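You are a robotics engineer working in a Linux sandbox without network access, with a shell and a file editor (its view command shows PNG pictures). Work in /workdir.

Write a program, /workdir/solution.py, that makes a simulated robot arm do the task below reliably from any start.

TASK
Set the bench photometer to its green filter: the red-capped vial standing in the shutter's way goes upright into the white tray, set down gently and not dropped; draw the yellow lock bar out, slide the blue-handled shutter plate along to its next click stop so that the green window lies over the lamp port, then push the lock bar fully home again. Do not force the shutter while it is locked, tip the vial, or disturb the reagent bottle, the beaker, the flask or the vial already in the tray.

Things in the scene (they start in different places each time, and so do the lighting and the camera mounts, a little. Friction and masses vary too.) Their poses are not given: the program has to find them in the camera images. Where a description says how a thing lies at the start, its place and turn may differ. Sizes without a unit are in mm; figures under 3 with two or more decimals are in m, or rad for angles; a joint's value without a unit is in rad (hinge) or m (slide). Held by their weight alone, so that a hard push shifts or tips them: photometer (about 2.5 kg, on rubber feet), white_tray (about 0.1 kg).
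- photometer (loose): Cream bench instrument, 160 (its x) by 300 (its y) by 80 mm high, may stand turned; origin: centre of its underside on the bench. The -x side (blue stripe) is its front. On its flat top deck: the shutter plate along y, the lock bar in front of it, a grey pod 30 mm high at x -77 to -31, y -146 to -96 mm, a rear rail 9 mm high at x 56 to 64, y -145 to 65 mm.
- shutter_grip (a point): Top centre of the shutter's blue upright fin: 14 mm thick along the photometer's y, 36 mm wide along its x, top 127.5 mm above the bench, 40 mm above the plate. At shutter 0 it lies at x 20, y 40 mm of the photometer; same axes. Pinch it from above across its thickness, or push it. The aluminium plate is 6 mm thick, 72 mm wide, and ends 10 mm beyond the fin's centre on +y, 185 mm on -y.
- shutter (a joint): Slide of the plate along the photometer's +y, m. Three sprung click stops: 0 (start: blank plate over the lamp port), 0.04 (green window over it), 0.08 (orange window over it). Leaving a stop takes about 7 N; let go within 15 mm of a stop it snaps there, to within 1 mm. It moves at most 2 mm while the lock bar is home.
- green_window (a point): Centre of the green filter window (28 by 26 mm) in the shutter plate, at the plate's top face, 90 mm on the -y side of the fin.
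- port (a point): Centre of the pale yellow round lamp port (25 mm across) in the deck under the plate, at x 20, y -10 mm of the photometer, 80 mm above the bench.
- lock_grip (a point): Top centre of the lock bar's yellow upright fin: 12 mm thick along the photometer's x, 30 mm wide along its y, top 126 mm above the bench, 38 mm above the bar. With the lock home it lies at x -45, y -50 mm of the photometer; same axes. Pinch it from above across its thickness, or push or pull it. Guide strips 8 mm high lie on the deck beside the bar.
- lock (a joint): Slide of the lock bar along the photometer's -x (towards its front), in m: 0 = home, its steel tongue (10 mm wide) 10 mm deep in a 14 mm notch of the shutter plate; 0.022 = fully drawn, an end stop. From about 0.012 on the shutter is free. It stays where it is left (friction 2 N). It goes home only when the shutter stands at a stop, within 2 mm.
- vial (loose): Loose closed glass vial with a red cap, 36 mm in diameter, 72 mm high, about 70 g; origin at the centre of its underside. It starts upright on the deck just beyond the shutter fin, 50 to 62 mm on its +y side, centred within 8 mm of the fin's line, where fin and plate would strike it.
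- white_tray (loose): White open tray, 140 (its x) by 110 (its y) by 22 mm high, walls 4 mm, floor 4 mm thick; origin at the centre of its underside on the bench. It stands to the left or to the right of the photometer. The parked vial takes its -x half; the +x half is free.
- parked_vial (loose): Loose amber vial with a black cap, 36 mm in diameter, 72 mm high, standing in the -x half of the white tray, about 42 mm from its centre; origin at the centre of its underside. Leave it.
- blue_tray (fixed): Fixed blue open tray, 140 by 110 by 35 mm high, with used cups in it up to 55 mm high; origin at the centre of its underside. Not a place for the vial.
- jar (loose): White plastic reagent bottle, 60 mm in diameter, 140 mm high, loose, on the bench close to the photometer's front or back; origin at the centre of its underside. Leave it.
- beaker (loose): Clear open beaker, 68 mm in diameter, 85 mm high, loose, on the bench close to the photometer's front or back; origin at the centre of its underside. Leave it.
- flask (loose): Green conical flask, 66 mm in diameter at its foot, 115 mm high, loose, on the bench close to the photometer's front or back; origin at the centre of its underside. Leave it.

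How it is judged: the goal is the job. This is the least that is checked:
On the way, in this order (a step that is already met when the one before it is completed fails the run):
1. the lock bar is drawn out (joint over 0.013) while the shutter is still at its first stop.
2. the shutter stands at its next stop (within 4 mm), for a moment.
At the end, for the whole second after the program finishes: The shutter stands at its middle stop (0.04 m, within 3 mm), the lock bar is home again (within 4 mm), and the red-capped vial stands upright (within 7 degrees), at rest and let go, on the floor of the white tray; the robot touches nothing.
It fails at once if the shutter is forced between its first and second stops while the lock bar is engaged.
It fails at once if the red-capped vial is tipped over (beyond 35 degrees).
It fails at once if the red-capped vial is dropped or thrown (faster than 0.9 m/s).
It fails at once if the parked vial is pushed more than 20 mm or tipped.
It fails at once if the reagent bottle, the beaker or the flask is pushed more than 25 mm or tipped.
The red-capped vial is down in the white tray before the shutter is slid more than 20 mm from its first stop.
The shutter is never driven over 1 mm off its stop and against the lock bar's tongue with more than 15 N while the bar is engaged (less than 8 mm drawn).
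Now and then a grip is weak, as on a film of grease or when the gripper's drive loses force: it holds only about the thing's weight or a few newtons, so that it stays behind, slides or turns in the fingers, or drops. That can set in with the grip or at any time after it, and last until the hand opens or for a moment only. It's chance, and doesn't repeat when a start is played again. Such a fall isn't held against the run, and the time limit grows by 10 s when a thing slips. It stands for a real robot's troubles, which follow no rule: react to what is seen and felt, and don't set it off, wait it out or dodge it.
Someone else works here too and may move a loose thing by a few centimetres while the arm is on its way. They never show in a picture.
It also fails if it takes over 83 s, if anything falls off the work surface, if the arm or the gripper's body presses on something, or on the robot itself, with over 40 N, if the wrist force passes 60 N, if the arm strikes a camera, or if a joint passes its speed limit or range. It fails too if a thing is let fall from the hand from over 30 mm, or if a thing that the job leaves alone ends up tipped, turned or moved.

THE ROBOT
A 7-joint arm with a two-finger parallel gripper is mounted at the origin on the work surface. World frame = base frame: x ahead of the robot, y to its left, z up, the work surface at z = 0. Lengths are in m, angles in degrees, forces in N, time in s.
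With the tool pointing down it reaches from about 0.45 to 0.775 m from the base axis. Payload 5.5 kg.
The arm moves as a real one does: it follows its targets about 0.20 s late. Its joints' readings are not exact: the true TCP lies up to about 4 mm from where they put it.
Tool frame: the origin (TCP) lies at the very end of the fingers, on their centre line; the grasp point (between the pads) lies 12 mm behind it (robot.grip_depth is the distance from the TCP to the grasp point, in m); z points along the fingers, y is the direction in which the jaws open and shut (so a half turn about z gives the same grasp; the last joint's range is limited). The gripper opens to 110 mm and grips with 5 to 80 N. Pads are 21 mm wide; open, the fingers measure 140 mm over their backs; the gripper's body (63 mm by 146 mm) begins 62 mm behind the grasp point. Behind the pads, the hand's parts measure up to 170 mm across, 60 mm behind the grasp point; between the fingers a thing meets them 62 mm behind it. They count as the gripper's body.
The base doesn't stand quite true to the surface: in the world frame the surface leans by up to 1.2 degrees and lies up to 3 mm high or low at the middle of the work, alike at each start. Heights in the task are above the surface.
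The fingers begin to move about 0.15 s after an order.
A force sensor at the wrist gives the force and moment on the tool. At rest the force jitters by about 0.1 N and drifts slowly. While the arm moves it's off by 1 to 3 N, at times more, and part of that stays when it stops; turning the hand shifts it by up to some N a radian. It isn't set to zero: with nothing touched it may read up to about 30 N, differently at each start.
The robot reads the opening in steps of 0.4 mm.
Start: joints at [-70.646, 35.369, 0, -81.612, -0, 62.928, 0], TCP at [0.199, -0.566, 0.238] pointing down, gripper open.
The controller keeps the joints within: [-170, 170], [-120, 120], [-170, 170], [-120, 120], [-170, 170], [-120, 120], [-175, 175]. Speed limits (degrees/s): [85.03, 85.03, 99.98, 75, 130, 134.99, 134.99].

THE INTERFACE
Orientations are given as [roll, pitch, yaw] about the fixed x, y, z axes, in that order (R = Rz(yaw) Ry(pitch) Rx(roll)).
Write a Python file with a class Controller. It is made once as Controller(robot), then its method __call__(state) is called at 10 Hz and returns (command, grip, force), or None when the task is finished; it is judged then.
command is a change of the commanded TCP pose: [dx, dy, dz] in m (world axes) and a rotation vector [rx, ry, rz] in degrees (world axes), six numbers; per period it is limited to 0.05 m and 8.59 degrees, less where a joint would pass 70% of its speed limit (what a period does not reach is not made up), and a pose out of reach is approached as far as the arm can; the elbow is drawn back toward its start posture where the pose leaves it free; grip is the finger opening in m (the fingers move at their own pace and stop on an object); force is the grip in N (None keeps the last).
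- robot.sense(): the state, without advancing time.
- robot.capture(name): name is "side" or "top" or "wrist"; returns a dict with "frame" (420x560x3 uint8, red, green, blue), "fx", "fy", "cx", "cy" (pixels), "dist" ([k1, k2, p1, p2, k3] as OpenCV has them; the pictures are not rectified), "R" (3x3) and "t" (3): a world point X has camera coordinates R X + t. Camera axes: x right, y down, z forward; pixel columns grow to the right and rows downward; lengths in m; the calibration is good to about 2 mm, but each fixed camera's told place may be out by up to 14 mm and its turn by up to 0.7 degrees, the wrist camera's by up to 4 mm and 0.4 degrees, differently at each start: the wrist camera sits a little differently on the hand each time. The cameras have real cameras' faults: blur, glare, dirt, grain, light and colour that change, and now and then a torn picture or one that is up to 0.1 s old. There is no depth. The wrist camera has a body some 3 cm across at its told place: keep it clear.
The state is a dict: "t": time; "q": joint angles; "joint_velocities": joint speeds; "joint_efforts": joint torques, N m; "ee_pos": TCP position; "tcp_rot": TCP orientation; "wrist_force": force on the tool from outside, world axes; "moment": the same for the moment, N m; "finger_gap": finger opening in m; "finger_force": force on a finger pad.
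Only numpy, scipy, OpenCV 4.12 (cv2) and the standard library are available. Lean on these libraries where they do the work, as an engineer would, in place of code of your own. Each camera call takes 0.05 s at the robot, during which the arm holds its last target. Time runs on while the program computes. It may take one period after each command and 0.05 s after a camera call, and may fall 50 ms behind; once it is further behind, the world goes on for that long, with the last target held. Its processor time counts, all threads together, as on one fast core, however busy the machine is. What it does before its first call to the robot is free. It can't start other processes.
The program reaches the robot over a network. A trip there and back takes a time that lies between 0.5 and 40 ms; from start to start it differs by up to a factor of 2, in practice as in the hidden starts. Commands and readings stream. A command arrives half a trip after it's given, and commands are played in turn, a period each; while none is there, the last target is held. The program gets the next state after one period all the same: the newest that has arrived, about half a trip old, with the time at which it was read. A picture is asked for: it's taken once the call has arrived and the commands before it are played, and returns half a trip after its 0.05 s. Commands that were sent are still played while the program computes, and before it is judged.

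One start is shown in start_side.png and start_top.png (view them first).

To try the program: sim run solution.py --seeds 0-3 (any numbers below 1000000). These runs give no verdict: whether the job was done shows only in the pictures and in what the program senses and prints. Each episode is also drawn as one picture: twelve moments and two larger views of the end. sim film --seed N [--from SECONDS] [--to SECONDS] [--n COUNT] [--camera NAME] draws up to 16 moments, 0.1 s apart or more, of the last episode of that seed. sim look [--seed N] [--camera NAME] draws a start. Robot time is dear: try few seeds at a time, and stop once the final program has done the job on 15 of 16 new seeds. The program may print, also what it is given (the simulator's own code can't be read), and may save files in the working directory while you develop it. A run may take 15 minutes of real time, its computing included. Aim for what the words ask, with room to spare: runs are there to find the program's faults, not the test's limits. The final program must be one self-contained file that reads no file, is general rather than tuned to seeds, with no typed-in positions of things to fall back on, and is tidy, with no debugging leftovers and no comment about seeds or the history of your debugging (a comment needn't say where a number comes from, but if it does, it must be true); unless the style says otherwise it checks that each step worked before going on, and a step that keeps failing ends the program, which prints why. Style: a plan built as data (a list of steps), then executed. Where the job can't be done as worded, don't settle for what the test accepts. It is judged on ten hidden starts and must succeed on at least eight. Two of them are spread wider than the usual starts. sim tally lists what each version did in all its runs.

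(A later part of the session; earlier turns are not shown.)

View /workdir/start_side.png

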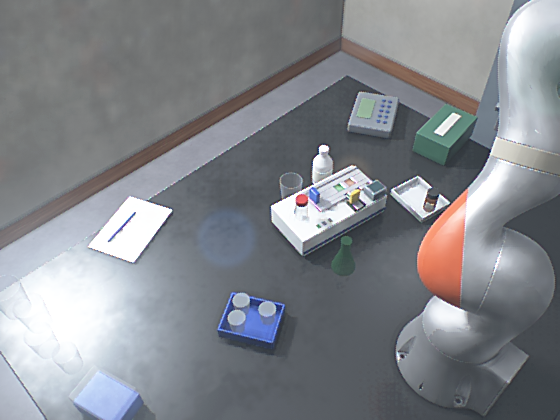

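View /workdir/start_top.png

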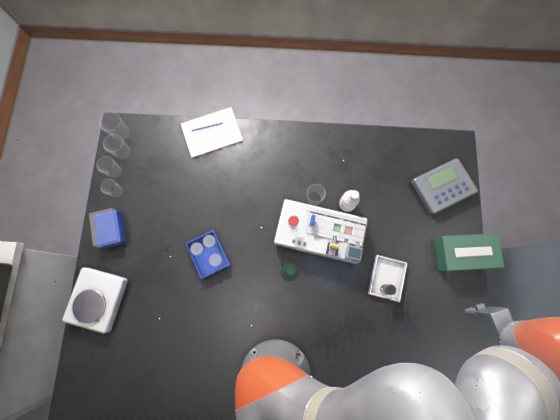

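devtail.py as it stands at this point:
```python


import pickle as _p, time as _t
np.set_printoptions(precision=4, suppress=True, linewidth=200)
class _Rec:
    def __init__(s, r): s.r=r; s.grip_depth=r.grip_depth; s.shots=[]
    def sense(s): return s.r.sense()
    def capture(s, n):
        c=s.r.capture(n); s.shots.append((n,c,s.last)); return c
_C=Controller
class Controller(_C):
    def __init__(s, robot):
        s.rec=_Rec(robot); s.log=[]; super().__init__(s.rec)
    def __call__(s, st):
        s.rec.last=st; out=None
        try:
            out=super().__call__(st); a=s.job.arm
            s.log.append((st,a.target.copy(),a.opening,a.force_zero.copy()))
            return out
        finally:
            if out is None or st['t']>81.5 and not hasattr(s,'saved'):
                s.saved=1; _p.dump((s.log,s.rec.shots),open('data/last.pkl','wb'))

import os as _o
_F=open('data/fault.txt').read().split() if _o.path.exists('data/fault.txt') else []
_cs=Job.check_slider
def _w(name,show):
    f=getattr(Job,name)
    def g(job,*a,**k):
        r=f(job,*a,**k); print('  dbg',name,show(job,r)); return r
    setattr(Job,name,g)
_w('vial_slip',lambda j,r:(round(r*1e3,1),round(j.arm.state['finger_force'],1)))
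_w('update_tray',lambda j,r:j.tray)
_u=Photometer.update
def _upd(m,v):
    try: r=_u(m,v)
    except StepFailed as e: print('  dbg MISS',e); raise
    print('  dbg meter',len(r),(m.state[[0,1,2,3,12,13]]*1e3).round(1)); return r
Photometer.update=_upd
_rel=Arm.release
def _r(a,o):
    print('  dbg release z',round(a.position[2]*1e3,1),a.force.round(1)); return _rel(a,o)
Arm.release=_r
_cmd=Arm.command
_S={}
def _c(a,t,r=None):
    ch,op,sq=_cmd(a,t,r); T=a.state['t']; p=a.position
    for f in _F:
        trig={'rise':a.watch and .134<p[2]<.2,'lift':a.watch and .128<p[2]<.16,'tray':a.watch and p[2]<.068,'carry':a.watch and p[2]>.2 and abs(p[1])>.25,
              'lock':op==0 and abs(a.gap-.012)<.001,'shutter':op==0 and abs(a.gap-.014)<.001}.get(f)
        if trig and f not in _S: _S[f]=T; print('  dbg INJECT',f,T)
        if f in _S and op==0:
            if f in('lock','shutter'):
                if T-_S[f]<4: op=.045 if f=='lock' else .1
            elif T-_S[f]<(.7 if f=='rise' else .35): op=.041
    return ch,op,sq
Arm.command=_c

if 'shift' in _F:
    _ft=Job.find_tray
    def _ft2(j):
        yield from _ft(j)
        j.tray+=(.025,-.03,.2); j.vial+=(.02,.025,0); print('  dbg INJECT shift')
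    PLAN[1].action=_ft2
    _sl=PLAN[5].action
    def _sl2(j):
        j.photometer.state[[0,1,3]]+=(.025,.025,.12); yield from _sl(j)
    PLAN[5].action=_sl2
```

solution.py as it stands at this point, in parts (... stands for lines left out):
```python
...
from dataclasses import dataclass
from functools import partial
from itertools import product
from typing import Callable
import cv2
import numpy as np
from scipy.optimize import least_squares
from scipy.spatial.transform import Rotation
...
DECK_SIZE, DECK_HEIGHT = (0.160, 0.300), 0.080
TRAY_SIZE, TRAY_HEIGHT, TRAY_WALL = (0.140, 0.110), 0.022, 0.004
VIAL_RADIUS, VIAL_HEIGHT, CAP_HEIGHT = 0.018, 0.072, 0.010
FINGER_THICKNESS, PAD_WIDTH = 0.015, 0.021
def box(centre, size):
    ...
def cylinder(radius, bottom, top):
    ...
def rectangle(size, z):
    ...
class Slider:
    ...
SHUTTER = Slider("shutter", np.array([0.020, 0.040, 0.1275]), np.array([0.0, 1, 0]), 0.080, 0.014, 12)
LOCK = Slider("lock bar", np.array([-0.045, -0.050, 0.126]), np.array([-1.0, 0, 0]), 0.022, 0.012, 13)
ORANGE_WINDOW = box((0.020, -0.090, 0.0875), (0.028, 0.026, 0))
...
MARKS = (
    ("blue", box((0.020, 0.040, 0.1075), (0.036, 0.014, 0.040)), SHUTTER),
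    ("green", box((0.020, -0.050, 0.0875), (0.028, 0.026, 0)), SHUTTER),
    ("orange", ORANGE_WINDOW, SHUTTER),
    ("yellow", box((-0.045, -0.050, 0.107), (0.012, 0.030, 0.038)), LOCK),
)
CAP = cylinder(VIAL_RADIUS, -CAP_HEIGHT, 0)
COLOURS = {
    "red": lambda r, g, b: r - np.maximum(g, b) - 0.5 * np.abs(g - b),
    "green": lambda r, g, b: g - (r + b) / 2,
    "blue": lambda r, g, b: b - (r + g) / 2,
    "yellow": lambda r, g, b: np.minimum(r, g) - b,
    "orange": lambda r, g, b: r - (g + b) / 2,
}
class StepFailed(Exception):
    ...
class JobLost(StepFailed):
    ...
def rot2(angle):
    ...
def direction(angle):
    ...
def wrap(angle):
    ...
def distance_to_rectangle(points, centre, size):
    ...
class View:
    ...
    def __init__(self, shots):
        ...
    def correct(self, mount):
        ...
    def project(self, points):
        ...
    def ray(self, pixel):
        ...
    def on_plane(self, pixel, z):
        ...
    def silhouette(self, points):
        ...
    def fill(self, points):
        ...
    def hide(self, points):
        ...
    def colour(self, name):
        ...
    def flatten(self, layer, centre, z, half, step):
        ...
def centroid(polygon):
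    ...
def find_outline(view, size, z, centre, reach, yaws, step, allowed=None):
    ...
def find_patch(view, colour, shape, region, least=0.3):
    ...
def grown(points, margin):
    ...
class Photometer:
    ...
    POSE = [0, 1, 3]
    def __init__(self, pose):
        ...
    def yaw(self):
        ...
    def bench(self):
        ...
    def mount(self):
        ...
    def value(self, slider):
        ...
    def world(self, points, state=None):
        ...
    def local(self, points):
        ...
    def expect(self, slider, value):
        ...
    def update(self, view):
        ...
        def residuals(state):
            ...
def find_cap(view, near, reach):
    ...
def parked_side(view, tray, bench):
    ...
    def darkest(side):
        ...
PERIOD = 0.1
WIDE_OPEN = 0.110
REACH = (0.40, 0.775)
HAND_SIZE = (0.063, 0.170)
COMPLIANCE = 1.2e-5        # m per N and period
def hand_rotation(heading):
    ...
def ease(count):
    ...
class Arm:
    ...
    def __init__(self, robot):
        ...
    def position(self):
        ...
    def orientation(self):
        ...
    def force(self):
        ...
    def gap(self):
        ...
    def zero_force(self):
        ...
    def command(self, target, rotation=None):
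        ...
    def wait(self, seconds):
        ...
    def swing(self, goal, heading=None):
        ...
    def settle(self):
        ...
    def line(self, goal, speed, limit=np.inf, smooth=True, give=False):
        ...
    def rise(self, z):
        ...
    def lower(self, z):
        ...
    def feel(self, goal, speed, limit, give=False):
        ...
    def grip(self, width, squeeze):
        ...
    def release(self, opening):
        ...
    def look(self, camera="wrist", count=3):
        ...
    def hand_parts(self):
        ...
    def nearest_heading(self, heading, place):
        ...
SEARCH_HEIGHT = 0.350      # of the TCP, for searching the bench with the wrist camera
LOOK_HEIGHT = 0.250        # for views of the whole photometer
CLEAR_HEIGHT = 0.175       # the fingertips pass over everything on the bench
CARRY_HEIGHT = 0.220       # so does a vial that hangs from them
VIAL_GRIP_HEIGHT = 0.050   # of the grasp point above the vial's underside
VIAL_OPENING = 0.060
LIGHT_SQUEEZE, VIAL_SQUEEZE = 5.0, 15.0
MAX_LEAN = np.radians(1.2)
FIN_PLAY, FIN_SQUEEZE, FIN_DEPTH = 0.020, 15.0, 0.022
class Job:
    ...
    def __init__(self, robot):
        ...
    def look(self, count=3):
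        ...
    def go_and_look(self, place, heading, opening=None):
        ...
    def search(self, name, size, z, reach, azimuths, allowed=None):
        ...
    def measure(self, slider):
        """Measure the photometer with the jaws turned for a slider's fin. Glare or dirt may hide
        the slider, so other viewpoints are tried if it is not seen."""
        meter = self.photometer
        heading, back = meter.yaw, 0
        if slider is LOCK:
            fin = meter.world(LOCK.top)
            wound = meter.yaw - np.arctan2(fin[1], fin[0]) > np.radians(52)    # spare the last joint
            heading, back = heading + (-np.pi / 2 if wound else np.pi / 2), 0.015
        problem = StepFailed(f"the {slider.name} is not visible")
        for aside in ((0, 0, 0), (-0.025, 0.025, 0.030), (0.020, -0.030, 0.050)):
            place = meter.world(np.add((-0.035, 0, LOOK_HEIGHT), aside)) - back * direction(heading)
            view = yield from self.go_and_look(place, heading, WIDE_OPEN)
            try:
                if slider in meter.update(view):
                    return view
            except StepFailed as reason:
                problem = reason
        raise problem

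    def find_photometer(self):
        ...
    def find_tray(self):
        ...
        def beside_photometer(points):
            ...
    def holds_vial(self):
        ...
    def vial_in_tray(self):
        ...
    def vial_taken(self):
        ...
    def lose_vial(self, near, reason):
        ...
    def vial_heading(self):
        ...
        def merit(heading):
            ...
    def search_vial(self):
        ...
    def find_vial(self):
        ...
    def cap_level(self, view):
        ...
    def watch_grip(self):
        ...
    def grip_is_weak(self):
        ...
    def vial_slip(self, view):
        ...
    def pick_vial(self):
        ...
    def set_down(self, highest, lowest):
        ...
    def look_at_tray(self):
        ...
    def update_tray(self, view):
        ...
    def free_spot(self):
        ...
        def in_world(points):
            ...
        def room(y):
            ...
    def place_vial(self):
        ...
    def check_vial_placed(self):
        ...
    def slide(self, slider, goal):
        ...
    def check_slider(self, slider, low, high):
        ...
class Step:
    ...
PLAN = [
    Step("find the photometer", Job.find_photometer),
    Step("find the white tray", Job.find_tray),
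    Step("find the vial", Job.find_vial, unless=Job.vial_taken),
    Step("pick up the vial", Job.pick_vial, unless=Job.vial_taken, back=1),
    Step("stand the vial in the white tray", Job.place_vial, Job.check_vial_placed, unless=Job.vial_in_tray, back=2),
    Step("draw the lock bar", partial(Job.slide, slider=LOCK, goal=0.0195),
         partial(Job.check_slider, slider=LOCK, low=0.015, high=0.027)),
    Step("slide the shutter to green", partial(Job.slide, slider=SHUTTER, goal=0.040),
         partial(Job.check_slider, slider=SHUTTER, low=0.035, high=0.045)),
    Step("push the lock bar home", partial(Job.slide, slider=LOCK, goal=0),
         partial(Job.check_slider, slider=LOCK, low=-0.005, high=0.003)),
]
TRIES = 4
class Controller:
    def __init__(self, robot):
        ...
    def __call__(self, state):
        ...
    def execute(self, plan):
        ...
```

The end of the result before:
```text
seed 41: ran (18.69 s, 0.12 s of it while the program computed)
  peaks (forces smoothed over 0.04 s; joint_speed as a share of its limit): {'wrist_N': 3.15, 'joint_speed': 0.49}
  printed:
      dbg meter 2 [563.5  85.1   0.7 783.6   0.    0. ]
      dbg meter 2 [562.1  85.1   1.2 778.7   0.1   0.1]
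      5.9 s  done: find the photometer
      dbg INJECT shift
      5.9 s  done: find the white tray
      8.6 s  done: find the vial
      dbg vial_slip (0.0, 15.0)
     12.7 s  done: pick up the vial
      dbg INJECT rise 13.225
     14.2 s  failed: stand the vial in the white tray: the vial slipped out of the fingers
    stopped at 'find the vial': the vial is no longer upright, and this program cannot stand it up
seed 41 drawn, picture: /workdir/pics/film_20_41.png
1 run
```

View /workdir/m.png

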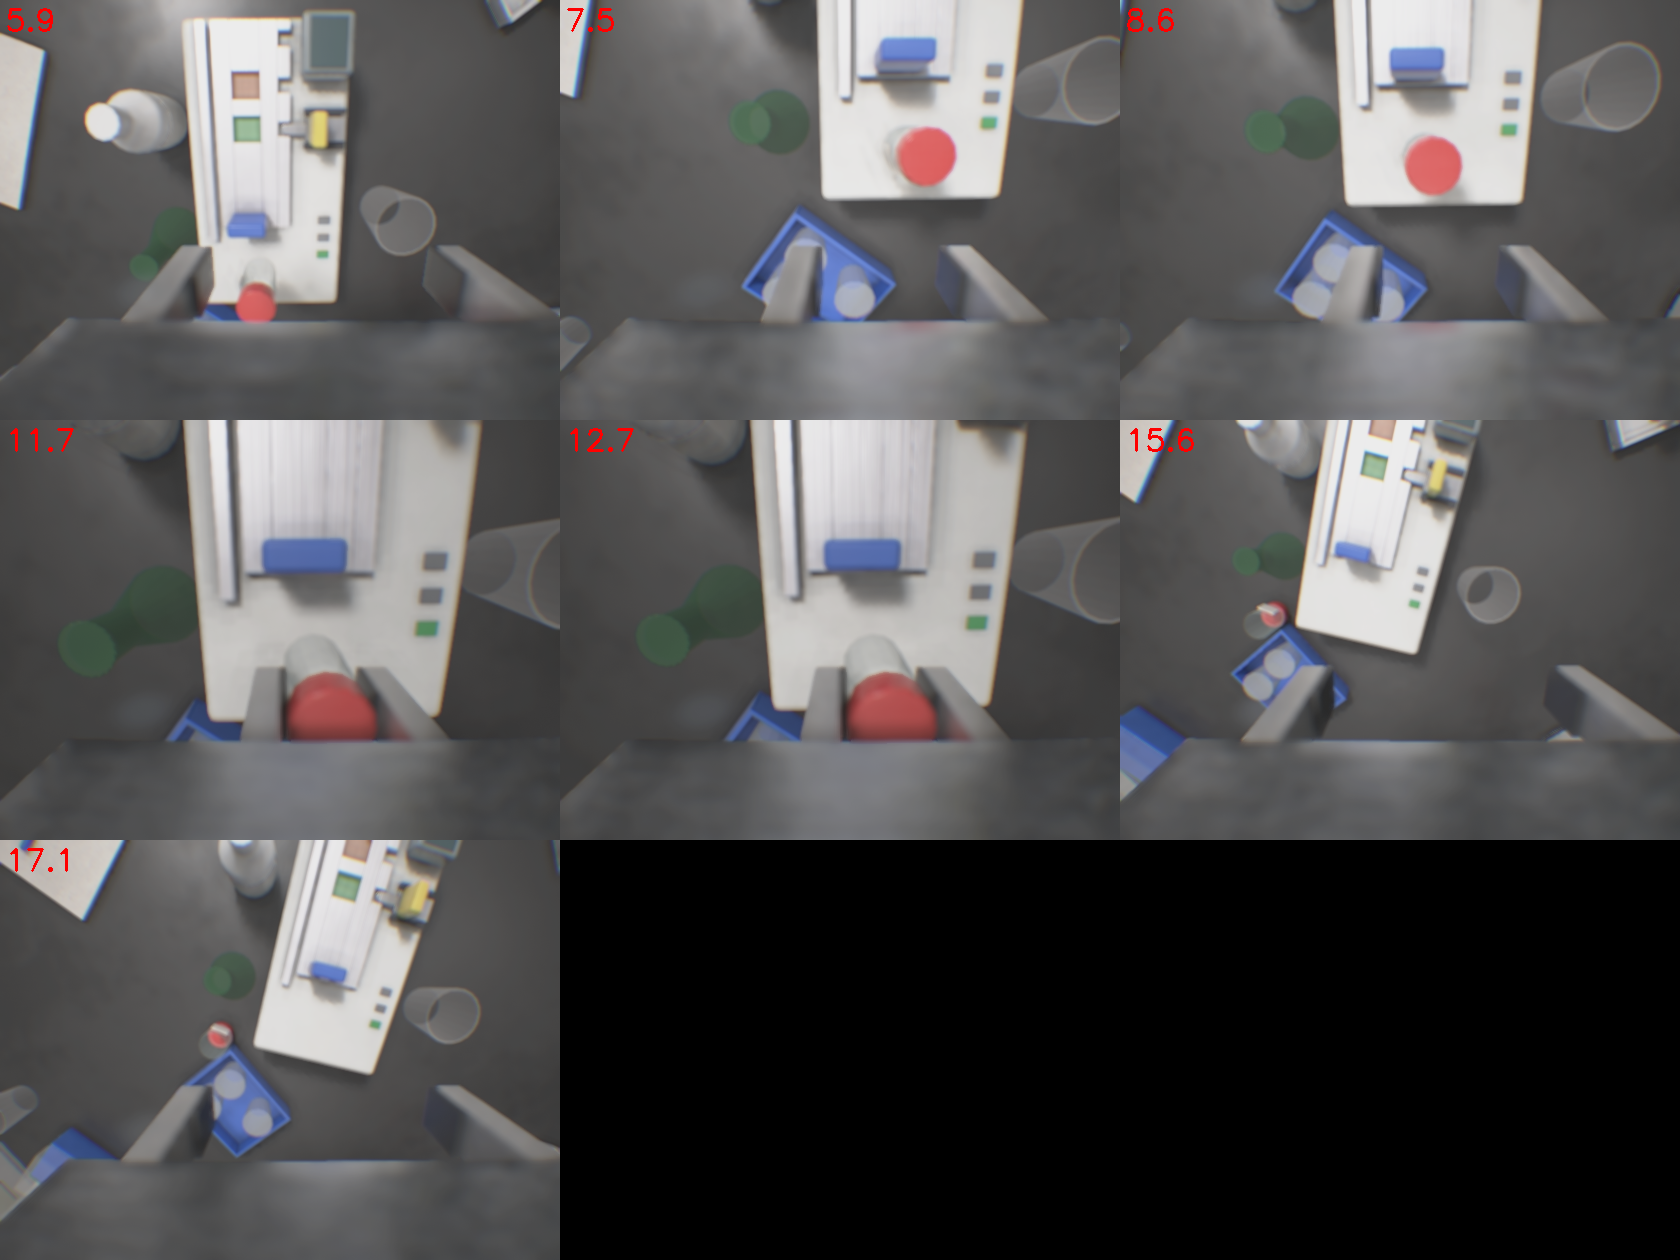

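```bash
cd /workdir; sed -i 's/j.vial+=(.02,.025,0);/j.vial=None;/' devtail.py; echo "shift shutter" > data/fault.txt; sed 's/> np.radians(52) /> np.radians(10) /' solution.py | cat - devtail.py > dev.py; sim run dev.py --seeds 41; mv data/last.pkl data/run_41.pkl; rm data/fault.txt; cat solution.py; python3 -m pyflakes solution.py; awk 'length>120' solution.py
```

```text
seed 41: ran (81.33 s, 0.57 s of it while the program computed)
  peaks (forces smoothed over 0.04 s; joint_speed as a share of its limit): {'wrist_N': 11.07, 'joint_speed': 0.55}
  printed:
      dbg meter 2 [563.5  85.1   0.7 783.6   0.    0. ]
      dbg meter 2 [562.1  85.1   1.2 778.7   0.1   0.1]
      5.9 s  done: find the photometer
      dbg INJECT shift
      5.9 s  done: find the white tray
      dbg update_tray [ 0.5721 -0.3224  0.0255]
     10.9 s  done: find the vial
      dbg vial_slip (0.0, 14.9)
     15.0 s  done: pick up the vial
      dbg vial_slip (np.float64(2.0), 14.9)
      dbg update_tray [ 0.5485 -0.2951 -0.1316]
      dbg vial_slip (np.float64(0.5), 14.9)
      dbg release z 43.2 [0.5 0.3 1.9]
      dbg update_tray [ 0.5485 -0.2951 -0.1316]
     26.4 s  done: stand the vial in the white tray
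      dbg meter 2 [562.1  86.    1.3 779.2   0.1   0.2]
      dbg INJECT shutter 31.6583
      dbg release z 105.1 [ 0.  -0.1 -0.2]
     32.2 s  failed: draw the lock bar: the fingers did not close on the lock bar's fin
      dbg meter 2 [562.2  86.5   1.4 778.9   0.1   0.2]
      dbg release z 104.7 [ 2.3  0.8 -0.6]
      dbg meter 2 [562.   86.    1.4 781.    0.1  21.4]
     40.8 s  done: draw the lock bar
      dbg meter 2 [562.1  85.7   1.4 780.9   0.1  21.2]
      dbg release z 106.5 [ 5.  -6.  -0.7]
      dbg meter 2 [545.1 102.6   1.4 778.2   3.7  21. ]
     51.2 s  failed: slide the shutter to green: the shutter stands at 3.7 mm
      dbg meter 2 [545.2 102.7   1.4 777.7   3.6  20.9]
      dbg release z 106.6 [ 4.6 -6.4 -0.9]
      dbg meter 2 [528.7 119.5   1.4 776.6   2.1  20.8]
     60.1 s  failed: slide the shutter to green: the shutter stands at 2.1 mm
      dbg meter 2 [528.8 119.5   1.5 776.3   2.3  20.7]
      dbg release z 106.8 [-3.9  1.8 -2.5]
      dbg meter 2 [528.5 119.1   1.5 781.   42.1  20.7]
     69.0 s  done: slide the shutter to green
      dbg meter 2 [528.4 119.5   1.4 776.7  41.3  20.6]
      dbg release z 105.3 [-5.1 -4.3  3.5]
      dbg meter 2 [528.3 119.8   1.4 777.1  41.    0.8]
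     79.6 s  done: push the lock bar home
seed 41 drawn, picture: /workdir/pics/film_21_41.png
1 run
"""Set the bench photometer to its green filter.

The job is the list PLAN at the end of this file. Each step has an action and a check, and is
tried again if either fails. The top camera finds things roughly, the wrist camera measures them,
and the wrist force guards the contacts. Lengths are in m and angles in rad.
"""
from dataclasses import dataclass
from functools import partial
from itertools import product
from typing import Callable

import cv2
import numpy as np
from scipy.optimize import least_squares
from scipy.spatial.transform import Rotation

cv2.setNumThreads(1)

# ---------------------------------------------------------------- dimensions

DECK_SIZE, DECK_HEIGHT = (0.160, 0.300), 0.080
TRAY_SIZE, TRAY_HEIGHT, TRAY_WALL = (0.140, 0.110), 0.022, 0.004
VIAL_RADIUS, VIAL_HEIGHT, CAP_HEIGHT = 0.018, 0.072, 0.010
FINGER_THICKNESS, PAD_WIDTH = 0.015, 0.021


def box(centre, size):
    """Corners of a box."""
    return np.array(centre) + np.array(list(product((-0.5, 0.5), repeat=3))) * size


def cylinder(radius, bottom, top):
    """Points on both rims of an upright cylinder about the origin."""
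    turn = np.linspace(0, 2 * np.pi, 20, endpoint=False)
    return np.array([(radius * np.cos(a), radius * np.sin(a), z) for a in turn for z in (bottom, top)])


def rectangle(size, z):
    """Corners of a level rectangle about the origin."""
    return np.array([(i * size[0] / 2, j * size[1] / 2, z) for i, j in ((1, 1), (1, -1), (-1, -1), (-1, 1))])


@dataclass(eq=False)
class Slider:
    """A sliding part with a fin, in the photometer's frame."""
    name: str
    top: np.ndarray       # top centre of the fin at joint value 0
    axis: np.ndarray      # direction of travel
    travel: float
    thickness: float
    index: int            # place of its joint value in Photometer.state


SHUTTER = Slider("shutter", np.array([0.020, 0.040, 0.1275]), np.array([0.0, 1, 0]), 0.080, 0.014, 12)
LOCK = Slider("lock bar", np.array([-0.045, -0.050, 0.126]), np.array([-1.0, 0, 0]), 0.022, 0.012, 13)

ORANGE_WINDOW = box((0.020, -0.090, 0.0875), (0.028, 0.026, 0))

# Coloured parts of the photometer: colour, shape at joint value 0, the slider that carries it.
MARKS = (
    ("blue", box((0.020, 0.040, 0.1075), (0.036, 0.014, 0.040)), SHUTTER),
    ("green", box((0.020, -0.050, 0.0875), (0.028, 0.026, 0)), SHUTTER),
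    ("orange", ORANGE_WINDOW, SHUTTER),
    ("yellow", box((-0.045, -0.050, 0.107), (0.012, 0.030, 0.038)), LOCK),
)
CAP = cylinder(VIAL_RADIUS, -CAP_HEIGHT, 0)

COLOURS = {
    "red": lambda r, g, b: r - np.maximum(g, b) - 0.5 * np.abs(g - b),
    "green": lambda r, g, b: g - (r + b) / 2,
    "blue": lambda r, g, b: b - (r + g) / 2,
    "yellow": lambda r, g, b: np.minimum(r, g) - b,
    "orange": lambda r, g, b: r - (g + b) / 2,
}


class StepFailed(Exception):
    """An attempt at a step did not work; the message says why."""


class JobLost(StepFailed):
    """A failure that trying again cannot mend."""


def rot2(angle):
    c, s = np.cos(angle), np.sin(angle)
    return np.array([[c, -s], [s, c]])


def direction(angle):
    return np.array([np.cos(angle), np.sin(angle), 0.0])


def wrap(angle):
    return (angle + np.pi) % (2 * np.pi) - np.pi


def distance_to_rectangle(points, centre, size):
    """Distance in the plane from points to a rectangle that lies along the axes."""
    outside = np.abs(np.asarray(points)[..., :2] - centre) - np.array(size) / 2
    return np.linalg.norm(np.maximum(outside, 0), axis=-1)


# ---------------------------------------------------------------- pictures

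class View:
    """A picture with its camera. `free` is 1 where the hand does not hide the scene."""

    def __init__(self, shots):
        frames = [shot["frame"] for shot in shots]
        if len(frames) == 3:    # the median of three removes a torn picture and some grain
            a, b, c = frames
            frames = [np.maximum(np.minimum(a, b), np.minimum(np.maximum(a, b), c))]
        self.image = cv2.medianBlur(np.ascontiguousarray(frames[-1]), 3).astype(np.float32)
        self.free = np.ones(self.image.shape[:2], np.float32)
        shot = shots[-1]
        self.focal = np.array([shot["fx"], shot["fy"]])
        self.centre = np.array([shot["cx"], shot["cy"]])
        self.dist = np.asarray(shot["dist"], float)
        self.told_R = np.asarray(shot["R"], float)
        self.told_eye = -self.told_R.T @ np.asarray(shot["t"], float)
        self.correct(np.zeros(6))

    def correct(self, mount):
        """Apply a shift and a turn, in camera axes, to the camera's told pose."""
        self.eye = self.told_eye + self.told_R.T @ mount[:3]
        self.R = cv2.Rodrigues(np.array(mount[3:]))[0] @ self.told_R

    def project(self, points):
        """Pixels of world points. Rays far outside the picture are clipped to keep the lens model valid."""
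        cam = (np.asarray(points) - self.eye) @ self.R.T
        ray = np.clip(cam[..., :2] / np.maximum(cam[..., 2:], 1e-3), -1.3, 1.3)
        x, y = ray[..., 0], ray[..., 1]
        k1, k2, p1, p2, k3 = self.dist
        r2 = x * x + y * y
        radial = 1 + r2 * (k1 + r2 * (k2 + r2 * k3))
        u = x * radial + 2 * p1 * x * y + p2 * (r2 + 2 * x * x)
        v = y * radial + p1 * (r2 + 2 * y * y) + 2 * p2 * x * y
        return np.stack([u, v], -1) * self.focal + self.centre

    def ray(self, pixel):
        """Unit direction in the world of a pixel's line of sight."""
        normal = ((np.asarray(pixel, float) - self.centre) / self.focal).reshape(1, 1, 2)
        ray = self.R.T @ np.r_[cv2.undistortPoints(normal, np.eye(3), self.dist).ravel(), 1]
        return ray / np.linalg.norm(ray)

    def on_plane(self, pixel, z):
        ray = self.ray(pixel)
        return self.eye + ray * (z - self.eye[2]) / ray[2]

    def silhouette(self, points):
        return cv2.convexHull(self.project(points).astype(np.float32))[:, 0]

    def fill(self, points):
        """Mask of the convex body that the world points span."""
        mask = np.zeros(self.free.shape, np.uint8)
        return cv2.fillConvexPoly(mask, self.silhouette(points).round().astype(np.int32), 1)

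    def hide(self, points):
        self.free[self.fill(points) > 0] = 0

    def colour(self, name):
        return cv2.GaussianBlur(COLOURS[name](*cv2.split(self.image)), (0, 0), 1.2)

    def flatten(self, layer, centre, z, half, step):
        """Resample an image layer on a level grid at height z: columns along x, rows along y."""
        axis = np.arange(-half, half + 1) * step
        x, y = np.meshgrid(axis + centre[0], axis + centre[1])
        pixels = self.project(np.stack([x, y, np.full_like(x, z)], -1)).astype(np.float32)
        return cv2.remap(layer, pixels, None, cv2.INTER_LINEAR)


def centroid(polygon):
    m = cv2.moments(polygon)
    return np.array([m["m10"], m["m01"]]) / m["m00"]


def find_outline(view, size, z, centre, reach, yaws, step, allowed=None):
    """Best pose (x, y, yaw) of a white level rectangle within reach of centre, and its score (0 to 1)."""
    half = int((reach + np.hypot(*size) / 2) / step) + 4
    white = cv2.GaussianBlur(view.flatten(view.image.min(2), centre, z, half, step), (0, 0), 0.8)
    free = cv2.erode(view.flatten(view.free, centre, z, half, step), np.ones((5, 5)))
    axis = np.arange(-half, half + 1) * step
    grid = np.stack(np.meshgrid(axis, axis), -1)
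    valid = np.linalg.norm(grid, axis=-1) <= reach
    if allowed is not None:
        valid &= allowed(grid + centre[:2])
    layers = np.dstack([white, free, valid.astype(np.float32)])
    a, b = (int(round(length / 2 / step)) for length in size)
    best_score, best_pose = -np.inf, None
    for yaw in yaws:
        turn = cv2.getRotationMatrix2D((half, half), np.degrees(yaw), 1)
        white, free, valid = cv2.split(cv2.warpAffine(layers, turn, layers.shape[:2]))
        gx, gy = cv2.Sobel(white, -1, 1, 0, scale=0.25), cv2.Sobel(white, -1, 0, 1, scale=0.25)
        gain = free / (cv2.magnitude(gx, gy) + 25)
        along_y, along_x = (1, 2 * b - 1), (2 * a - 1, 1)
        ex = cv2.blur(gx * gain, along_y) / np.maximum(cv2.blur(free, along_y), 0.5)
        ey = cv2.blur(gy * gain, along_x) / np.maximum(cv2.blur(free, along_x), 0.5)
        sides = np.array([np.roll(ex, a, 1), -np.roll(ex, -a, 1), np.roll(ey, b, 0), -np.roll(ey, -b, 0)])
        score = np.where(valid > 0.5, 0.7 * sides.mean(0) + 0.3 * sides.min(0), -1)
        row, col = np.unravel_index(score.argmax(), score.shape)
        if score[row, col] > best_score:
            best_score = float(score[row, col])
            best_pose = np.r_[centre[:2] + rot2(yaw) @ axis[[col, row]], yaw]
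    return best_pose, best_score


def find_patch(view, colour, shape, region, least=0.3):
    """Centre pixel of a coloured body that lies in the mask `region`; None unless it is plainly
    seen, not cut off, and shows at least the share `least` of the area that `shape` would."""
    layer = view.colour(colour)
    region = (region > 0) & (view.free > 0)
    if region.sum() < 30:
        return None
    area = cv2.contourArea(view.silhouette(shape))
    width = max(3, int(0.6 * np.sqrt(area)))
    ring = cv2.dilate(region.astype(np.uint8), np.ones((21, 21))) > 0
    ground = np.median(layer[ring])
    response = np.where(region, cv2.blur(layer, (width, width)), -255)
    row, col = np.unravel_index(response.argmax(), response.shape)
    contrast = response[row, col] - ground
    if contrast < 8:
        return None
    _, labels = cv2.connectedComponents((layer > ground + 0.5 * contrast).astype(np.uint8))
    if labels[row, col] == 0:
        return None
    hull = cv2.convexHull(cv2.findNonZero((labels == labels[row, col]).astype(np.uint8)))[:, 0]
    share = cv2.contourArea(hull) / area
    clear = cv2.erode(view.free, np.ones((3, 3)), borderValue=0)[hull[:, 1], hull[:, 0]].all()
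    return centroid(hull) if clear and least < share < 1.8 else None


def grown(points, margin):
    """The points, spread by a margin along x and y."""
    return (np.asarray(points)[:, None] + rectangle((2 * margin, 2 * margin), 0)).reshape(-1, 3)


# ---------------------------------------------------------------- the things

class Photometer:
    """Running estimate of the photometer, its two sliders and the wrist camera's mounting error.

    state: x, y, z, yaw, two leans, the camera's shift (3) and turn (3), shutter, lock.
    Seeing the same marks with the hand turned differently is what reveals the mounting error.
    """
    POSE = [0, 1, 3]

    def __init__(self, pose):
        self.state = np.zeros(14)
        self.state[self.POSE] = pose
        self.cov = np.diag(np.square([0.03, 0.03, 0.004, 0.1, 0.015, 0.015] + [0.002] * 3 + [0.004] * 3 + [3e-4] * 2))

    @property
    def yaw(self):
        return self.state[3]

    @property
    def bench(self):
        return self.state[2]

    @property
    def mount(self):
        return self.state[6:12]

    def value(self, slider):
        return self.state[slider.index]

    def world(self, points, state=None):
        s = self.state if state is None else state
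        R = cv2.Rodrigues(np.r_[s[4:6], 0])[0] @ cv2.Rodrigues(np.r_[0, 0, s[3]])[0]
        return np.asarray(points) @ R.T + s[:3]

    def local(self, points):
        """Plan position of world points in the photometer's frame."""
        return (np.asarray(points)[..., :2] - self.state[:2]) @ rot2(self.yaw)

    def expect(self, slider, value):
        """Note that a slider was handled and may now be anywhere, most likely at `value`."""
        self.state[slider.index] = value
        self.cov[slider.index, :] = self.cov[:, slider.index] = 0
        self.cov[slider.index, slider.index] = 0.02 ** 2

    def update(self, view):
        """Fit the estimate to a wrist view; returns the sliders that were seen in it."""
        view.correct(self.mount)
        top = self.bench + DECK_HEIGHT
        pose, _ = find_outline(view, DECK_SIZE, top, self.state[:2], 0.07,
                               self.yaw + np.radians(np.arange(-21, 22, 3)), 0.004)
        pose, score = find_outline(view, DECK_SIZE, top, pose, 0.008,
                                   pose[2] + np.radians(np.arange(-2, 2.1, 1)), 0.002)
        if score < 0.12:
            raise StepFailed("the photometer's outline is not visible from the wrist")
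        guess = self.state.copy()
        guess[self.POSE] = pose
        corners = rectangle(DECK_SIZE, DECK_HEIGHT)
        corner_pixels = view.project(self.world(corners, guess))
        marks = []
        for colour, shape, slider in MARKS:
            known = self.cov[slider.index, slider.index] < 0.005 ** 2
            ends = [self.value(slider)] if known else [0, slider.travel]
            span = np.vstack([shape + end * slider.axis for end in ends])
            body = self.world(shape + self.value(slider) * slider.axis, guess)
            found = find_patch(view, colour, body, view.fill(self.world(grown(span, 0.004), guess)))
< truncated lines 348-656 >
...op_view or self.arm.look("top")
        pose, view = yield from self.search("photometer", DECK_SIZE, DECK_HEIGHT, 0.30, [0])
        self.photometer = meter = Photometer(pose)
        views = [(yield from self.measure(SHUTTER)), (yield from self.measure(LOCK))]
        shift = meter.state[:2] - pose[:2]
        if view is self.top_view and np.linalg.norm(shift) < 0.035:
            self.top_error = shift
        self.last_seen = meter.world([0, 0.09, DECK_HEIGHT + VIAL_HEIGHT])    # the free end of the deck
        for view in views:
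            view.correct(meter.mount)
            found = find_cap(view, self.last_seen, 0.09)
            self.vial = self.vial if found is None else found

    def find_tray(self):
        meter = self.photometer

        def beside_photometer(points):
            clear = distance_to_rectangle(meter.local(points), (0, 0), DECK_SIZE) > 0.03
            return clear & (np.abs(np.linalg.norm(points, axis=-1) - np.mean(REACH)) < 0.25)

        self.top_view = self.top_view or self.arm.look("top")
        self.tray, view = yield from self.search("white tray", TRAY_SIZE, TRAY_HEIGHT, 0.58,
                                                 np.radians([35, -35]), beside_photometer)
        seen_at = self.tray - np.r_[self.top_error, 0] * (view is self.top_view)
        self.parked_votes = [parked_side(view, seen_at, meter.bench)]

    # -- the vial

    def holds_vial(self):
        return self.arm.watch is not None

    def vial_in_tray(self):
        if self.vial is None or self.vial[2] > self.photometer.bench + DECK_HEIGHT + VIAL_HEIGHT / 2:
            return False
        inside = np.abs((self.vial[:2] - self.tray[:2]) @ rot2(self.tray[2]))
        return not self.holds_vial() and bool((inside < np.array(TRAY_SIZE) / 2 - VIAL_RADIUS / 2).all())

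    def vial_taken(self):
        return self.holds_vial() or self.vial_in_tray()

    def lose_vial(self, near, reason):
        self.vial, self.last_seen = None, near
        raise StepFailed(reason)

    def vial_heading(self):
        """Heading with room for the hand around the vial and, among those, little turning."""
        meter = self.photometer
        on_deck = distance_to_rectangle(meter.local(self.vial), (0, 0), DECK_SIZE) == 0
        finger = rectangle((PAD_WIDTH, FINGER_THICKNESS), 0)[:, :2] + (0, (VIAL_OPENING + FINGER_THICKNESS) / 2)
        corners = np.vstack([finger, -finger]) if on_deck else rectangle(HAND_SIZE, 0)[:, :2]

        def merit(heading):
            points = meter.local(self.vial[:2] + corners @ rot2(heading).T)
            if on_deck:    # clear of the blue fin, and of the bottles before and behind the photometer
                room = min(distance_to_rectangle(points, SHUTTER.top[:2], (0.036, SHUTTER.thickness)).min(),
                           DECK_SIZE[0] / 2 + 0.025 - np.abs(points[:, 0]).max())
            else:
                room = (np.abs(points) - np.array(DECK_SIZE) / 2).max(1).min()
            return min(room, 0.020) - 0.002 * abs(heading - self.arm.heading)

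        turns = meter.yaw + np.radians(np.arange(0, 180, 15))
        return max((self.arm.nearest_heading(turn, self.vial) for turn in turns), key=merit)

    def search_vial(self):
        """Triangulate the cap from two high views; its height tells whether the vial still stands."""
        arm, meter = self.arm, self.photometer
        near = np.r_[self.last_seen[:2], meter.bench + VIAL_HEIGHT + DECK_HEIGHT / 2]
        sights = []
        for offset in ((-0.04, -0.05), (-0.04, 0.05), (-0.14, 0.05), (-0.14, -0.05), (0.06, 0)):
            place = np.r_[near[:2] + rot2(arm.heading) @ offset, 0.30]
            view = yield from self.go_and_look(place, arm.heading, WIDE_OPEN)
            region = 1 - view.fill(meter.world(grown(ORANGE_WINDOW, 0.005)))
            found = find_patch(view, "red", CAP + near, region, least=0.1)
            if found is not None and all(np.linalg.norm(view.eye - eye) > 0.05 for eye, _ in sights):
                sights.append((view.eye, view.ray(found)))
            if len(sights) == 2:
                break
        else:
            raise JobLost("the vial is nowhere near where it was last seen")
        across = [np.eye(3) - np.outer(ray, ray) for _, ray in sights]
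        cap = np.linalg.solve(sum(across), sum(a @ eye for a, (eye, _) in zip(across, sights)))
        on_deck = distance_to_rectangle(meter.local(cap), (0, 0), DECK_SIZE) == 0
        top = meter.bench + on_deck * DECK_HEIGHT + VIAL_HEIGHT
        if abs(cap[2] + CAP_HEIGHT / 2 - top) > 0.022:
            raise JobLost("the vial is no longer upright, and this program cannot stand it up")
        self.vial = np.r_[cap[:2], top]
        self.update_tray(view)

    def find_vial(self):
        """Sight the cap from nearly straight above, where its height hardly matters."""
        if self.vial is None:
            yield from self.search_vial()
        for _ in range(3):
            if self.vial_in_tray():
                return
            heading = self.vial_heading()
            place = np.r_[self.vial[:2], CLEAR_HEIGHT + 0.022] - 0.045 * direction(heading)
            view = yield from self.go_and_look(place, heading, VIAL_OPENING)
            found = find_cap(view, self.vial, 0.07)
            if found is None:
                break
            moved, self.vial = np.linalg.norm(found - self.vial), found
            if moved < 0.012:
                return
        self.lose_vial(self.vial, "the red cap is not where it was")

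    def cap_level(self, view):
        """Height above the TCP of the lower edge of the red cap between the fingers, or None."""
        arm = self.arm
        heights = np.arange(-0.020, 0.045, 0.0005)
        points = arm.position + VIAL_RADIUS * direction(arm.heading) + np.outer(heights, (0, 0, 1))
        layer = view.colour("red") / (cv2.blur(view.image[..., 0], (3, 3)) + 20)    # alike in light and shade
        red = cv2.remap(layer, view.project(points).astype(np.float32)[None], None, cv2.INTER_LINEAR)[0]
        red -= np.percentile(red, 15)
        return heights[np.argmax(red > 0.4 * red.max())] if red.max() > 0.08 else None

    def watch_grip(self):
        arm = self.arm
        if arm.gap < 2 * VIAL_RADIUS - 0.008:
            arm.watch = None
            self.lose_vial(arm.position, "the vial slipped out of the fingers")

    def grip_is_weak(self):
        return self.arm.state["finger_force"] < 0.85 * self.arm.squeeze

    def vial_slip(self, view):
        """How far the vial has slid down in the fingers."""
        level = self.cap_level(view)
        return 0 if level is None or self.gripped_cap is None else max(self.gripped_cap - level, 0)

    def pick_vial(self):
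        """Grip the vial and lift it a little; if it slides or the grip feels weak, put it back."""
        arm = self.arm
        yield from arm.swing(np.r_[self.vial[:2], CLEAR_HEIGHT])
        yield from arm.wait(0.2)
        yield from arm.lower(self.vial[2] - VIAL_HEIGHT + self.grip_hang)
        yield from arm.settle()
        if not (yield from arm.grip(2 * VIAL_RADIUS, VIAL_SQUEEZE)):
            yield from arm.release(VIAL_OPENING)
            raise StepFailed("the fingers did not close on the vial")
        self.gripped_cap = self.cap_level(self.look())
        arm.watch = self.watch_grip
        start, lift = arm.target, 0.014
        yield from arm.line(start + (0, 0, lift), 0.04)
        yield from arm.settle()
        slip = min(self.vial_slip(self.look()), lift)
        if slip > 0.005 or (self.grip_is_weak() and not self.regripped):
            self.regripped = True
            yield from self.set_down(start[2] + slip + 0.003, start[2] - 0.004)
            raise StepFailed("the grip on the vial is weak")

    def set_down(self, highest, lowest):
        """Lower the vial until it stands, which should be with the TCP between two heights, and let go."""
        arm = self.arm
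        if arm.target[2] > highest:
            yield from arm.lower(highest)
            yield from arm.settle()
        arm.zero_force()
        if not self.grip_is_weak():    # in a light grip the vial gives way on touching, which softens the landing
            arm.squeeze = LIGHT_SQUEEZE
        yield from arm.feel(np.r_[arm.target[:2], lowest], 0.009, 1.5)
        yield from arm.release(VIAL_OPENING)

    def look_at_tray(self):
        heading = self.tray[2]
        return (yield from self.go_and_look(np.r_[self.tray[:2], CARRY_HEIGHT] - 0.055 * direction(heading), heading))

    def update_tray(self, view):
        pose, score = find_outline(view, TRAY_SIZE, self.photometer.bench + TRAY_HEIGHT, self.tray[:2], 0.08,
                                   self.tray[2] + np.radians(np.arange(-30, 31, 3)), 0.003)
        if score > 0.25:
            self.tray = pose

    def free_spot(self):
        """Where the vial goes: in the free half, shifted if the hand's ends would overhang the photometer."""
        side = -1 if all(vote > 0 for vote in self.parked_votes) else 1

        def in_world(points):
            return self.tray[:2] + np.array(points) @ rot2(self.tray[2]).T

        def room(y):
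            ends = self.photometer.local(in_world([(0.030 * side, y + end) for end in (-0.06, 0.06)]))
            return min(distance_to_rectangle(ends, (0, 0), DECK_SIZE).min(), 0.04)

        return in_world((0.030 * side, max((0, -0.015, 0.015), key=room)))

    def place_vial(self):
        arm, bench = self.arm, self.photometer.bench
        arm.squeeze = VIAL_SQUEEZE
        yield from arm.rise(CARRY_HEIGHT - 0.01)
        view = yield from self.look_at_tray()
        hang = self.grip_hang + self.vial_slip(view)
        view.hide(cylinder(VIAL_RADIUS + 0.004, -hang - 0.004, 0.035) + arm.position)
        self.update_tray(view)
        self.parked_votes.append(parked_side(view, self.tray, bench))
        spot, floor = self.free_spot(), bench + TRAY_WALL
        yield from arm.swing(np.r_[spot, floor + hang + 0.095], self.tray[2])
        yield from arm.wait(0.2)
        yield from arm.lower(floor + hang + 0.030)
        yield from arm.settle()
        hang = self.grip_hang + self.vial_slip(self.look(1))
        doubt = 0.003 + MAX_LEAN * np.linalg.norm(spot - self.vial[:2])
        yield from self.set_down(floor + hang + doubt, floor + self.grip_hang - doubt - 0.003)
        self.vial = np.r_[spot, floor + VIAL_HEIGHT]

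    def check_vial_placed(self):
        """A vial that leans or has fallen shows its cap away from where it was let go."""
        view = yield from self.look_at_tray()
        self.update_tray(view)
        found = find_cap(view, self.vial, 0.08)
        if found is None or np.linalg.norm(found - self.vial) > 0.008 or not self.vial_in_tray():
            self.lose_vial(self.vial, "the vial does not stand where it was put")

    # -- the sliders

    def slide(self, slider, goal):
        """Pinch a slider's fin and take it to a joint value. At 0 it is seated by feel."""
        arm, meter = self.arm, self.photometer
        yield from self.measure(slider)
        value = meter.value(slider)
        top = meter.world(slider.top + value * slider.axis)
        axis = meter.world(slider.axis) - meter.world(np.zeros(3))
        lead = (0.001 if goal > 0 else -0.001) * axis    # closing then nudges the fin the way it is free to go
        heading = arm.nearest_heading(np.arctan2(axis[1], axis[0]) + np.pi / 2, top)
        arm.opening = slider.thickness + FIN_PLAY
        yield from arm.swing(top + lead + (0, 0, 0.022), heading)
        yield from arm.wait(0.2)
        yield from arm.lower(top[2] - FIN_DEPTH)
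        yield from arm.settle()
        arm.zero_force()
        pinched = yield from arm.grip(slider.thickness, FIN_SQUEEZE)
        if pinched:
            meter.expect(slider, goal)
            end = arm.target - lead + (goal - value) * axis
            if goal > 0:
                yield from arm.line(end, 0.02, limit=14, give=True)
                yield from arm.wait(0.3)
            elif value < 0.005 or not (yield from arm.line(end + 0.004 * axis, 0.02, limit=9, give=True)):
                yield from arm.feel(end - 0.004 * axis, 0.004, 5.5, give=True)
        yield from arm.release(slider.thickness + FIN_PLAY * 0.7)
        if not pinched:
            raise StepFailed(f"the fingers did not close on the {slider.name}'s fin")

    def check_slider(self, slider, low, high):
        yield from self.measure(slider)
        value = self.photometer.value(slider)
        if not low <= value <= high:
            raise StepFailed(f"the {slider.name} stands at {value * 1e3:.1f} mm")


# ---------------------------------------------------------------- the plan

@dataclass
class Step:
    name: str
    action: Callable
    check: Callable = None     # for actions that do not check themselves
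    unless: Callable = None    # the step is passed over if this is already so
    back: int = 0              # how many steps to go back when this one fails


PLAN = [
    Step("find the photometer", Job.find_photometer),
    Step("find the white tray", Job.find_tray),
    Step("find the vial", Job.find_vial, unless=Job.vial_taken),
    Step("pick up the vial", Job.pick_vial, unless=Job.vial_taken, back=1),
    Step("stand the vial in the white tray", Job.place_vial, Job.check_vial_placed, unless=Job.vial_in_tray, back=2),
    Step("draw the lock bar", partial(Job.slide, slider=LOCK, goal=0.0195),
         partial(Job.check_slider, slider=LOCK, low=0.015, high=0.027)),
    Step("slide the shutter to green", partial(Job.slide, slider=SHUTTER, goal=0.040),
         partial(Job.check_slider, slider=SHUTTER, low=0.035, high=0.045)),
    Step("push the lock bar home", partial(Job.slide, slider=LOCK, goal=0),
         partial(Job.check_slider, slider=LOCK, low=-0.005, high=0.003)),
]
TRIES = 4


class Controller:
    def __init__(self, robot):
        self.job = Job(robot)
        self.commands = self.execute(PLAN)

    def __call__(self, state):
        self.job.arm.state = state
        return next(self.commands, None)

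    def execute(self, plan):
        job = self.job
        failures = [0] * len(plan)
        index = 0
        while index < len(plan):
            step = plan[index]
            try:
                if not (step.unless and step.unless(job)):
                    yield from step.action(job)
                    if step.check:
                        yield from step.check(job)
            except StepFailed as reason:
                failures[index] += 1
                if failures[index] == TRIES or isinstance(reason, JobLost):
                    print(f"stopped at '{step.name}': {reason}")
                    return
                print(f"{job.arm.state['t']:5.1f} s  failed: {step.name}: {reason}")
                index -= step.back
            else:
                print(f"{job.arm.state['t']:5.1f} s  done: {step.name}")
                index += 1
```

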